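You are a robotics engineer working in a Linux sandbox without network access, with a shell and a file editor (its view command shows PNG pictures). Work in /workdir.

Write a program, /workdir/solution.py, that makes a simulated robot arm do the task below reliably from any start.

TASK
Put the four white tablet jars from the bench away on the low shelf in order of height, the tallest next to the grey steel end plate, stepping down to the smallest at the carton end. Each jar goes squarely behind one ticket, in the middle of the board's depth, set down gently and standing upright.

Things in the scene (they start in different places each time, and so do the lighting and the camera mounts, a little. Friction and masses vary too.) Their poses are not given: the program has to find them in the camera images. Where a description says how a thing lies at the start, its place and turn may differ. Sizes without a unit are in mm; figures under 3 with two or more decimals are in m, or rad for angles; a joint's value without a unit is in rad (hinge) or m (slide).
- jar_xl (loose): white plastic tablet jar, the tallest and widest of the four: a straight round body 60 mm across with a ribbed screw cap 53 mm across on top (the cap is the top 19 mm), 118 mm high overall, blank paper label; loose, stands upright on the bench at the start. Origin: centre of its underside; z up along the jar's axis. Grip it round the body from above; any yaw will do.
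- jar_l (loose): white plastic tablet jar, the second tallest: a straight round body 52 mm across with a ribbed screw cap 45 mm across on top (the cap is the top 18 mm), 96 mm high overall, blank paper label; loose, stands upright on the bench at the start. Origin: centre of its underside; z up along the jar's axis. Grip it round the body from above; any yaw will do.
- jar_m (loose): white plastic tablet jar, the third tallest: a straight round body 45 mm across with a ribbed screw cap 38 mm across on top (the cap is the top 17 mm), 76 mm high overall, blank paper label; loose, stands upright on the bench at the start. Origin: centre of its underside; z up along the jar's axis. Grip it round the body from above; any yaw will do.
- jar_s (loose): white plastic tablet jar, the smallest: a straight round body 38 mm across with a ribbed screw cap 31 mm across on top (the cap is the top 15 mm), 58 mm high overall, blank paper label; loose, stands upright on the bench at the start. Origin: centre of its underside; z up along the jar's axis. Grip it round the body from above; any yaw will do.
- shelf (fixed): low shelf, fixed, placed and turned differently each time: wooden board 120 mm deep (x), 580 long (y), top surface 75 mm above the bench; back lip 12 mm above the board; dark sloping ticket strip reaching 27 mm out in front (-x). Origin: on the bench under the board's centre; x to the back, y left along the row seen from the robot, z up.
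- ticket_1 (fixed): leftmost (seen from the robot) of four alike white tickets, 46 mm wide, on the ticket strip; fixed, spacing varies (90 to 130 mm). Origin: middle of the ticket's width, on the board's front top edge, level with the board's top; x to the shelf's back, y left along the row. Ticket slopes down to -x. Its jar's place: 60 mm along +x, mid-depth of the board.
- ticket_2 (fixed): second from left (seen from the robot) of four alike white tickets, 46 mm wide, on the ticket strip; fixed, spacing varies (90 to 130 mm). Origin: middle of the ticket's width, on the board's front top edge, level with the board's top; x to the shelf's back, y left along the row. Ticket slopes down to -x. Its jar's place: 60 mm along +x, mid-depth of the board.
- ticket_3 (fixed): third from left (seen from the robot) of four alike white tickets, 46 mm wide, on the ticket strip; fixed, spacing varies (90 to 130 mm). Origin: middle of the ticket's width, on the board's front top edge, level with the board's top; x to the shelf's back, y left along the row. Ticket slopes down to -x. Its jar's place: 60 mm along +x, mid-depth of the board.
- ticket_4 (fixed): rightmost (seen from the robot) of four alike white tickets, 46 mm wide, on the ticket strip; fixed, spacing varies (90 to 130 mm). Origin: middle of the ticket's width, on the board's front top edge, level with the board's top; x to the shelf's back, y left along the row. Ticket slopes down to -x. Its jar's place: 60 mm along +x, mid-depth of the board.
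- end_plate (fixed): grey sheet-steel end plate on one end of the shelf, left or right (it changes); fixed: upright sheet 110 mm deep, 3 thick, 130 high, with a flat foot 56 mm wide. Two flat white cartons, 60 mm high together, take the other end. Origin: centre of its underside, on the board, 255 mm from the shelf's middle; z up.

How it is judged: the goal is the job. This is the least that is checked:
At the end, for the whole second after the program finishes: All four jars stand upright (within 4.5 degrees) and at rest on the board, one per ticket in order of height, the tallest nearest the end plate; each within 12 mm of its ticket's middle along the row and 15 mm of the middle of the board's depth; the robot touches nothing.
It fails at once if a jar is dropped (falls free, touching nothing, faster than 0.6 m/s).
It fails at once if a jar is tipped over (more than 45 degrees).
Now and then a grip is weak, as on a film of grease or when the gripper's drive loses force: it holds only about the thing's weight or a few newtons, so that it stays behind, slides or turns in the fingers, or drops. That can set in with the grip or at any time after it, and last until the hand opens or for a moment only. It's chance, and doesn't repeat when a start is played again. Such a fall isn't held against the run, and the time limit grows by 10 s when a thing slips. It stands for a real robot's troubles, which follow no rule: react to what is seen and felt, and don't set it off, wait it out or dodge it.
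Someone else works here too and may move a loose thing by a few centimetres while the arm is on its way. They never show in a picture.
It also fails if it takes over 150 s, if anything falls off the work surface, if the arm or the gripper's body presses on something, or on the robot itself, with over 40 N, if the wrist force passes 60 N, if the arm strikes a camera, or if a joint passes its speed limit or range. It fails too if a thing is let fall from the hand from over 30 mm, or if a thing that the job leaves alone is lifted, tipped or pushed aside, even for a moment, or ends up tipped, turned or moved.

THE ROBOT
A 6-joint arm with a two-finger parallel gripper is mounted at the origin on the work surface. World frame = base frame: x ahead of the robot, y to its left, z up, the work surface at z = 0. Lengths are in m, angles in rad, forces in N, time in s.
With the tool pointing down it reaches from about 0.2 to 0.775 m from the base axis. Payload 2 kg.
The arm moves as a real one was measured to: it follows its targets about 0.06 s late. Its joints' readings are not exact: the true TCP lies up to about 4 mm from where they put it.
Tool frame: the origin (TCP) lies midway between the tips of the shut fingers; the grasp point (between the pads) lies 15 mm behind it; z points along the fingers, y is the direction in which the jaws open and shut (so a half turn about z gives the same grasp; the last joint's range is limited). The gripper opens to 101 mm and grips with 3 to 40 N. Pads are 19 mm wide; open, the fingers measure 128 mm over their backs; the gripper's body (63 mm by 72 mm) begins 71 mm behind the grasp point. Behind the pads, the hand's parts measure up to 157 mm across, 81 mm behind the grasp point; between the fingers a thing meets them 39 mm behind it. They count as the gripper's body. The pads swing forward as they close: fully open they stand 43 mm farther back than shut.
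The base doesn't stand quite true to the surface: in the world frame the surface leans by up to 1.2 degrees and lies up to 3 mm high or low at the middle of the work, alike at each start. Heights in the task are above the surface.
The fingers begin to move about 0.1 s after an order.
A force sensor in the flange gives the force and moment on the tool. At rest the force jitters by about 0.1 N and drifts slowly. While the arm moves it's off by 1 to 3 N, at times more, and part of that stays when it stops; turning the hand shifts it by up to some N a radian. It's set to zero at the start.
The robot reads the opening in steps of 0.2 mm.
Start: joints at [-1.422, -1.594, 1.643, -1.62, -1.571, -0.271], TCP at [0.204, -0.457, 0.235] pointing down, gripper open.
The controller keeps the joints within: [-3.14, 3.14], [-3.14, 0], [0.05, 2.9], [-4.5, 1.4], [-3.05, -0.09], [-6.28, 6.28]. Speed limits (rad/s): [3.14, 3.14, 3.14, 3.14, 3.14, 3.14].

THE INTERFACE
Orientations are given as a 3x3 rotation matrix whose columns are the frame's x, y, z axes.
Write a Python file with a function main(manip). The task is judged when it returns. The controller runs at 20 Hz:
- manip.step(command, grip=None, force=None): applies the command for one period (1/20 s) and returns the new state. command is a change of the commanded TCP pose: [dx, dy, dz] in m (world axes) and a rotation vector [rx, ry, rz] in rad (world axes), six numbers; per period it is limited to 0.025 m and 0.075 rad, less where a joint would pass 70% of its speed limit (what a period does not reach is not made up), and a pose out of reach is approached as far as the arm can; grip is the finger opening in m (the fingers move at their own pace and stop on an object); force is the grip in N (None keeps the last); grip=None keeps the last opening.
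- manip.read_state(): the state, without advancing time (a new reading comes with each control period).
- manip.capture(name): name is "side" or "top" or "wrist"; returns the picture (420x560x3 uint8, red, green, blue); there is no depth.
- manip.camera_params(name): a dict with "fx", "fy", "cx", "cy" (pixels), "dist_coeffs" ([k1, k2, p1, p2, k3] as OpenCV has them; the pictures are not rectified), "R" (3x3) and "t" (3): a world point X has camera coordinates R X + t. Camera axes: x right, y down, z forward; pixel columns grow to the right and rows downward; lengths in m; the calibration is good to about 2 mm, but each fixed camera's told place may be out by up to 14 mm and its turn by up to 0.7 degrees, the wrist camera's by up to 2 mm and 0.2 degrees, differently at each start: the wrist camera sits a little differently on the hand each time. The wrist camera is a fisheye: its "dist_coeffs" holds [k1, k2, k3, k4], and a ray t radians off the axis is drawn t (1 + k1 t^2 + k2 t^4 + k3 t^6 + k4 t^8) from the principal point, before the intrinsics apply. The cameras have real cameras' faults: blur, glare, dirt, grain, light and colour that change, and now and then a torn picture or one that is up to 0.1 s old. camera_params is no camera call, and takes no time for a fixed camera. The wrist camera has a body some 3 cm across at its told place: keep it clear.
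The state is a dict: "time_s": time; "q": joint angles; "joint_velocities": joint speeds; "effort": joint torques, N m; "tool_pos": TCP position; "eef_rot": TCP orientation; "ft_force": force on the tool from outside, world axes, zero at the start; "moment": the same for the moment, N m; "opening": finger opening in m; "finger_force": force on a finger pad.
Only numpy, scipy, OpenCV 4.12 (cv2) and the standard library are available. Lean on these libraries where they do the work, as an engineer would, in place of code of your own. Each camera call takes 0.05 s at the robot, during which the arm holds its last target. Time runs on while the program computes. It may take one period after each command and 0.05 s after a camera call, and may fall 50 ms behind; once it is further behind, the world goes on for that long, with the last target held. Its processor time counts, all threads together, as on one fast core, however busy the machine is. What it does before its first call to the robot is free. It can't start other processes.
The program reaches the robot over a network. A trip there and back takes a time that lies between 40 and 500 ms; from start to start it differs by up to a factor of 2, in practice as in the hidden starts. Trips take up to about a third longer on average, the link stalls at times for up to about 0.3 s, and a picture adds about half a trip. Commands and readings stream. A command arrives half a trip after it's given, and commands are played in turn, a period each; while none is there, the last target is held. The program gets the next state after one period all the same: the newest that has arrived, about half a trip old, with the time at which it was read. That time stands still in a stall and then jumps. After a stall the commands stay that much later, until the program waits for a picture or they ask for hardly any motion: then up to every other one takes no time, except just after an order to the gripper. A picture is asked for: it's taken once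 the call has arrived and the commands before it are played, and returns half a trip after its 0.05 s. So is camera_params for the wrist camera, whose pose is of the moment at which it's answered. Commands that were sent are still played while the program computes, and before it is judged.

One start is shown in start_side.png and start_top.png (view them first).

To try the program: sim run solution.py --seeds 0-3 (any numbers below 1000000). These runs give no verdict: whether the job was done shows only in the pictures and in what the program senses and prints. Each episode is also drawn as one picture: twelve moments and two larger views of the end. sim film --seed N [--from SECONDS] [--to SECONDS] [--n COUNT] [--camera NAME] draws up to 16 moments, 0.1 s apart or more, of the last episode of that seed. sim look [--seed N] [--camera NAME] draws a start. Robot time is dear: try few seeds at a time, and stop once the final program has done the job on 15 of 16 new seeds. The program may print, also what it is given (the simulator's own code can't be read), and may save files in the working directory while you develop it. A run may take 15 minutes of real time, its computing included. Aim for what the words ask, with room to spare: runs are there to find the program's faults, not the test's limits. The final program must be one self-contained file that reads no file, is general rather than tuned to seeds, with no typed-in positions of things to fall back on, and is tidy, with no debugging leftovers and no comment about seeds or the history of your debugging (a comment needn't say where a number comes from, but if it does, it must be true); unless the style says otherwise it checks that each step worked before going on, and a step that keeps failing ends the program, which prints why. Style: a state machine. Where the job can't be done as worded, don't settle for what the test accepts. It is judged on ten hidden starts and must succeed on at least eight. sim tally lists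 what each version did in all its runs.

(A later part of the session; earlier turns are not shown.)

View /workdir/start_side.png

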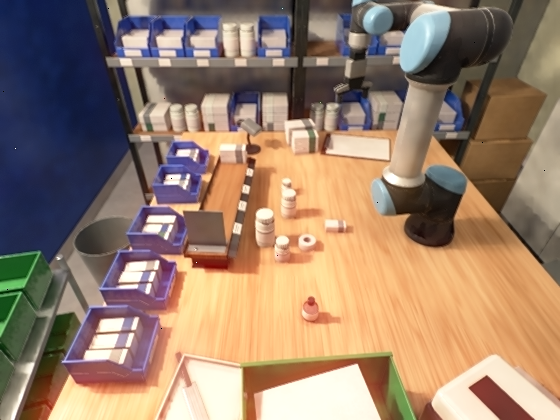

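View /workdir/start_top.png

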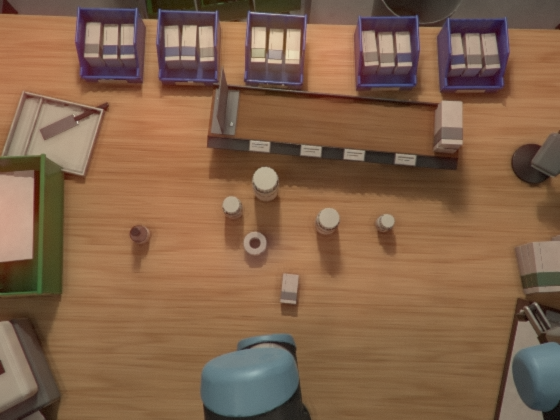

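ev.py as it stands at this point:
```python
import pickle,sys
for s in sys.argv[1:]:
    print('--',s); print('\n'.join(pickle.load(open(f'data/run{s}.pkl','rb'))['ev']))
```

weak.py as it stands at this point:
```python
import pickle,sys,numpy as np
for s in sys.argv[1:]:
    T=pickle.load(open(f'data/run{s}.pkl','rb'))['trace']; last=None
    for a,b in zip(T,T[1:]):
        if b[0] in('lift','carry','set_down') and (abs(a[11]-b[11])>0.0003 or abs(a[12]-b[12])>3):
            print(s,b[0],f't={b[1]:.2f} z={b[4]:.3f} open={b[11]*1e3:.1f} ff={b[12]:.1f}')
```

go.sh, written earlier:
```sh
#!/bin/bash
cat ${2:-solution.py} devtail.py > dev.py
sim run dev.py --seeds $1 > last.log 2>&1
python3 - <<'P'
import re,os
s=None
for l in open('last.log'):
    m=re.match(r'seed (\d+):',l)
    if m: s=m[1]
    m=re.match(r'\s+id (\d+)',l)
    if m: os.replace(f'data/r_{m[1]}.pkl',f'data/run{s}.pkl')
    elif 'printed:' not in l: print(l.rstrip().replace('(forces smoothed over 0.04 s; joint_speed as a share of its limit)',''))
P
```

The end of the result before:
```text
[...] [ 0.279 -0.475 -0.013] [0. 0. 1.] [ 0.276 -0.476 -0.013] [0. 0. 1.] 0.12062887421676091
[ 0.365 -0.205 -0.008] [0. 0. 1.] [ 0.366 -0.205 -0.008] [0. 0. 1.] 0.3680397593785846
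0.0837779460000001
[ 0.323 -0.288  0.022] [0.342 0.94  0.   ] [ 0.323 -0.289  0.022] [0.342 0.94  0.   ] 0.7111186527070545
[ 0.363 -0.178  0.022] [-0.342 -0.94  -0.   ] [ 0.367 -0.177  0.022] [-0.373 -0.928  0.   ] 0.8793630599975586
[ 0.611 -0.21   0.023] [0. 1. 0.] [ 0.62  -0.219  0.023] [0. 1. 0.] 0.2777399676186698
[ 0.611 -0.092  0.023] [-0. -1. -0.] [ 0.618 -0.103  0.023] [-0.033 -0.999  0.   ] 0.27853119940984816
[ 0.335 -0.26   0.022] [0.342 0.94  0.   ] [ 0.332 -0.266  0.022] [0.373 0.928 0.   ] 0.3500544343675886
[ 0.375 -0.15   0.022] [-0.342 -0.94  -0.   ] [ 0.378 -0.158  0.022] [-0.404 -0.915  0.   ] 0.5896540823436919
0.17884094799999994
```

```bash
cd /workdir; ./go.sh 8,25,42; python3 ev.py 8 25 42;  python3 weak.py 8 25 42
```

```text
seed 8: ran (99.34 s, 1.96 s of it while the program computed)
  peaks : {'wrist_N': 17.22, 'joint_speed': 0.52}; upsets: ['jar_xl was moved 16 mm at 16.5 s']
      13.1 s  the end plate is on the right
      17.2 s  jar_xl: aim: the jar has been moved
      33.0 s  jar_xl: set down 1.1 mm from its place
      48.1 s  jar_l: set down 1.6 mm from its place
      55.8 s  jar_m: lift: the grip is failing
      58.5 s  jar_m: release: the jar is down, but not yet in its place
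      74.7 s  jar_m: set down 0.7 mm from its place
      93.0 s  jar_s: set down 3.4 mm from its place
    All four jars stand in their places.
seed 25: ran (41.11 s, 4.72 s of it while the program computed)
  peaks : {'wrist_N': 4.26, 'joint_speed': 0.33}
       7.9 s  survey: jar_s is not to be seen
      15.8 s  survey: jar_s is not to be seen
      23.4 s  survey: jar_s is not to be seen
      31.1 s  survey: jar_s is not to be seen
      39.0 s  survey: jar_s is not to be seen
    Giving up: survey failed 5 times; last: jar_s is not to be seen
seed 42: ran (84.97 s, 1.8 s of it while the program computed)
  peaks : {'wrist_N': 17.49, 'joint_speed': 0.45}
      13.1 s  the end plate is on the left
      29.7 s  jar_xl: set down 2.5 mm from its place
      46.1 s  jar_l: set down 2.5 mm from its place
      63.4 s  jar_m: set down 1.6 mm from its place
      78.6 s  jar_s: set down 1.6 mm from its place
    All four jars stand in their places.
seed 8 drawn, picture: /workdir/pics/film_32_8.png
seed 25 drawn, picture: /workdir/pics/film_32_25.png
seed 42 drawn, picture: /workdir/pics/film_32_42.png
3 run
-- 8
8.0 survey jar_s [452.  46.  -1.] 0.72 jar_l [ 392. -166.   -4.] 0.73 jar_m [ 347. -409.   -6.] 0.72 jar_xl [ 390. -330.   -6.] 0.68
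13.1 measure_shelf shelf [ 0.50201594 -0.05008551] 0.056 tk 0.63 lead -0.89 [[-12.5, -159.5], [-12.2, -60.5], [-11.8, 46.5], [-11.4, 162.5]] slope [-0.00038304  0.01300543] z -0.0014
14.9 plan_grip jar_xl [ 388.8 -329.2   -6. ]  d=[-0.8  0.3] sc=0.96
14.9 plan_grip yaw 45 lean 0.00 room 39 risk 0.00
17.2 aim jar_xl [ 399.  -318.    -5.6]  d=[10.3 11.2] sc=0.79
20.0 plan_grip jar_xl [ 397.8 -317.2   -5.6]  d=[-1.2  0.8] sc=0.95
20.0 plan_grip yaw 41 lean 0.00 room 36 risk 0.00
22.0 aim jar_xl [ 398.5 -318.    -5.5]  d=[ 0.8 -0.8] sc=0.78
23.6 descend jar_xl [ 397.8 -318.2   -5.5]  d=[-0.8 -0.2] sc=0.69
28.1 set_down slide 0 sc=0.70
28.1 set_down drift [ 3.3 -2.3]
31.4 set_down touch -0.3 open 58.7
33.0 release jar_xl [ 573.6 -209.2   70.9]  d=[ 2.8 -3.3] sc=0.86
35.4 plan_grip jar_l [ 390.8 -167.8   -4. ]  d=[-0.8 -1.3] sc=0.95
35.4 plan_grip yaw 32 lean 0.00 room 50 risk 0.00
37.4 aim jar_l [ 392.  -167.    -3.5]  d=[1.2 0.8] sc=0.73
39.2 descend jar_l [ 391.7 -166.8   -3.5]  d=[-0.3  0.3] sc=0.73
43.7 set_down slide 0 sc=0.76
43.7 set_down drift [ 2.8 -2.3]
46.5 set_down touch -0.3 open 50.9
48.1 release jar_l [ 567.5 -110.9   72.2]  d=[ 2.2 -3.8] sc=0.90
51.2 plan_grip jar_m [ 344.8 -409.3   -6. ]  d=[-1.7 -0.8] sc=0.94
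51.2 plan_grip yaw 5 lean 0.00 room 100 risk 0.00
53.3 aim jar_m [ 345.5 -409.    -6.6]  d=[0.8 0.3] sc=0.80
55.1 descend jar_m [ 345.3 -409.3   -6.6]  d=[-0.3 -0.3] sc=0.78
56.1 set_down slide 0 sc=0.71
56.1 set_down drift [ 0. -0.]
56.9 set_down touch -0.2 open 43.9
58.5 release jar_m [ 345.8 -409.8   -6.6]  d=[ 0.3 -0.8] sc=0.81
60.7 plan_grip jar_m [ 345.  -410.    -6.6]  d=[-0.8 -0.3] sc=0.94
60.7 plan_grip yaw 5 lean 0.00 room 100 risk 0.00
62.8 aim jar_m [ 345.8 -409.8   -6.7]  d=[0.8 0.3] sc=0.81
64.7 descend jar_m [ 345.5 -410.    -6.7]  d=[-0.3 -0.3] sc=0.79
70.0 set_down slide 1 sc=0.76
70.0 set_down drift [ 3.3 -2.3]
73.0 set_down touch -0.8 open 43.9
74.7 release jar_m [562.1  -3.1  73.6]  d=[ 2.8 -2.8] sc=0.92
76.6 plan_grip jar_s [452.2  44.2  -1. ]  d=[-0.3 -2.3] sc=0.95
76.6 plan_grip yaw 1 lean 0.35 room 11 risk 10.85
79.8 aim jar_s [454.   47.   -0.8]  d=[1.7 2.8] sc=0.87
81.9 descend jar_s [454.2  46.8  -0.8]  d=[ 0.3 -0.3] sc=0.78
87.4 set_down slide 7 sc=0.83
87.4 set_down drift [1.8 0.2]
91.2 set_down touch -1.1 open 36.9
93.0 release jar_s [556.1 112.8  75.1]  d=[ 3.2 -2.8] sc=0.89
96.3 inspect jar_m [560.6  -0.6  73.6]  d=[ 1.2 -0.2] sc=0.92
96.3 inspect jar_s [551.6 113.8  75.1]  d=[-1.2 -1.8] sc=0.84
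97.9 inspect jar_xl [ 571.6 -206.2   70.9]  d=[ 0.8 -0.3] sc=0.90
97.9 inspect jar_l [ 565.5 -107.9   72.2]  d=[ 0.2 -0.8] sc=0.87
-- 25
7.9 survey jar_m [482. 364.   4.] 0.79 jar_xl [ 396. -408.   -9.] 0.76 jar_l [ 468. -138.   -4.] 0.69 jar_s [356. 569.  16.] 0.12
15.8 survey jar_m [482. 364.   4.] 0.76 jar_xl [ 396. -406.   -9.] 0.74 jar_l [ 468. -138.   -4.] 0.65 jar_s [360. 568.  16.] 0.11
23.4 survey jar_m [482. 364.   4.] 0.78 jar_xl [ 396. -406.   -9.] 0.77 jar_l [ 468. -138.   -2.] 0.73 jar_s [362. 569.  16.] 0.11
31.1 survey jar_l [ 468. -138.   -4.] 0.79 jar_xl [ 396. -406.   -9.] 0.75 jar_m [482. 364.   4.] 0.71 jar_s [569. -28.   0.] 0.20
39.0 survey jar_l [ 468. -138.   -4.] 0.79 jar_m [482. 364.   6.] 0.78 jar_xl [ 396. -406.   -9.] 0.73 jar_s [570. -28.  -2.] 0.19
-- 42
8.3 survey jar_xl [474. 128.   0.] 0.78 jar_s [458. -44.  -3.] 0.80 jar_l [360. 324.   3.] 0.71 jar_m [283. 312.   2.] 0.60
13.1 measure_shelf shelf [0.56166286 0.0703297 ] 0.041 tk 0.71 lead 0.61 [[-14.5, -159.5], [-13.9, -40.5], [-13.3, 53.5], [-12.6, 180.5]] slope [0.00470091 0.01721986] z -0.0024
15.0 plan_grip jar_xl [473.8 128.8   0. ]  d=[0.3 0.3] sc=0.97
15.0 plan_grip yaw 0 lean 0.00 room 47 risk 0.00
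17.1 aim jar_xl [473.5 127.5  -0. ]  d=[-0.3 -1.3] sc=0.75
18.9 descend jar_xl [474.8 127.8  -0. ]  d=[1.2 0.3] sc=0.62
24.2 set_down slide 2 sc=0.67
24.2 set_down drift [ 3.8 -2.3]
27.9 set_down touch -1.5 open 58.7
29.7 release jar_xl [620.  249.4  77.8]  d=[ 5.8 -3.8] sc=0.67
32.4 plan_grip jar_l [360.2 324.8   3. ]  d=[0.8 0.3] sc=0.94
32.4 plan_grip yaw -13 lean 0.00 room 41 risk 0.00
34.5 aim jar_l [361.  325.    2.8]  d=[0.8 0.3] sc=0.62
36.3 descend jar_l [360.8 324.8   2.8]  d=[-0.3 -0.3] sc=0.62
41.2 set_down slide 0 sc=0.73
41.2 set_down drift [ 2.8 -2.3]
44.3 set_down touch -1.0 open 50.9
46.1 release jar_l [624.7 123.5  75.6]  d=[ 5.2 -2.8] sc=0.80
49.1 plan_grip jar_m [282.8 313.8   2. ]  d=[0.3 1.2] sc=0.94
49.1 plan_grip yaw -12 lean 0.00 room 100 risk 0.00
51.5 aim jar_m [283.  313.    2.3]  d=[ 0.3 -0.8] sc=0.79
53.4 descend jar_m [282.8 312.7   2.3]  d=[-0.2 -0.3] sc=0.77
58.5 set_down slide 1 sc=0.73
58.5 set_down drift [ 2.3 -1.8]
61.5 set_down touch -1.1 open 43.9
63.4 release jar_m [627.   30.1  74. ]  d=[ 3.8 -2.2] sc=0.79
65.6 plan_grip jar_s [460.2 -43.8  -3. ]  d=[ 1.7 -0.3] sc=0.93
65.6 plan_grip yaw -85 lean 0.00 room 18 risk 0.64
67.8 aim jar_s [460.  -43.5  -3.1]  d=[-0.3  0.3] sc=0.78
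69.8 descend jar_s [459.7 -43.8  -3.1]  d=[-0.3 -0.3] sc=0.76
73.5 set_down slide 2 sc=0.74
73.5 set_down drift [ 1.2 -2.3]
76.7 set_down touch -1.5 open 37.1
78.6 release jar_s [630.8 -89.3  72. ]  d=[ 2.8 -2.8] sc=0.82
81.9 inspect jar_m [625.5  31.6  74. ]  d=[ 2.2 -0.8] sc=0.90
81.9 inspect jar_s [629.8 -88.8  72. ]  d=[ 1.8 -2.3] sc=0.91
83.5 inspect jar_xl [618.  250.9  77.8]  d=[ 3.8 -2.3] sc=0.86
83.5 inspect jar_l [622.7 125.   75.6]  d=[ 3.2 -1.3] sc=0.94
8 lift t=55.74 z=0.024 open=44.5 ff=12.4
8 lift t=55.79 z=0.023 open=44.7 ff=4.8
8 set_down t=56.31 z=0.024 open=43.9 ff=27.5
```

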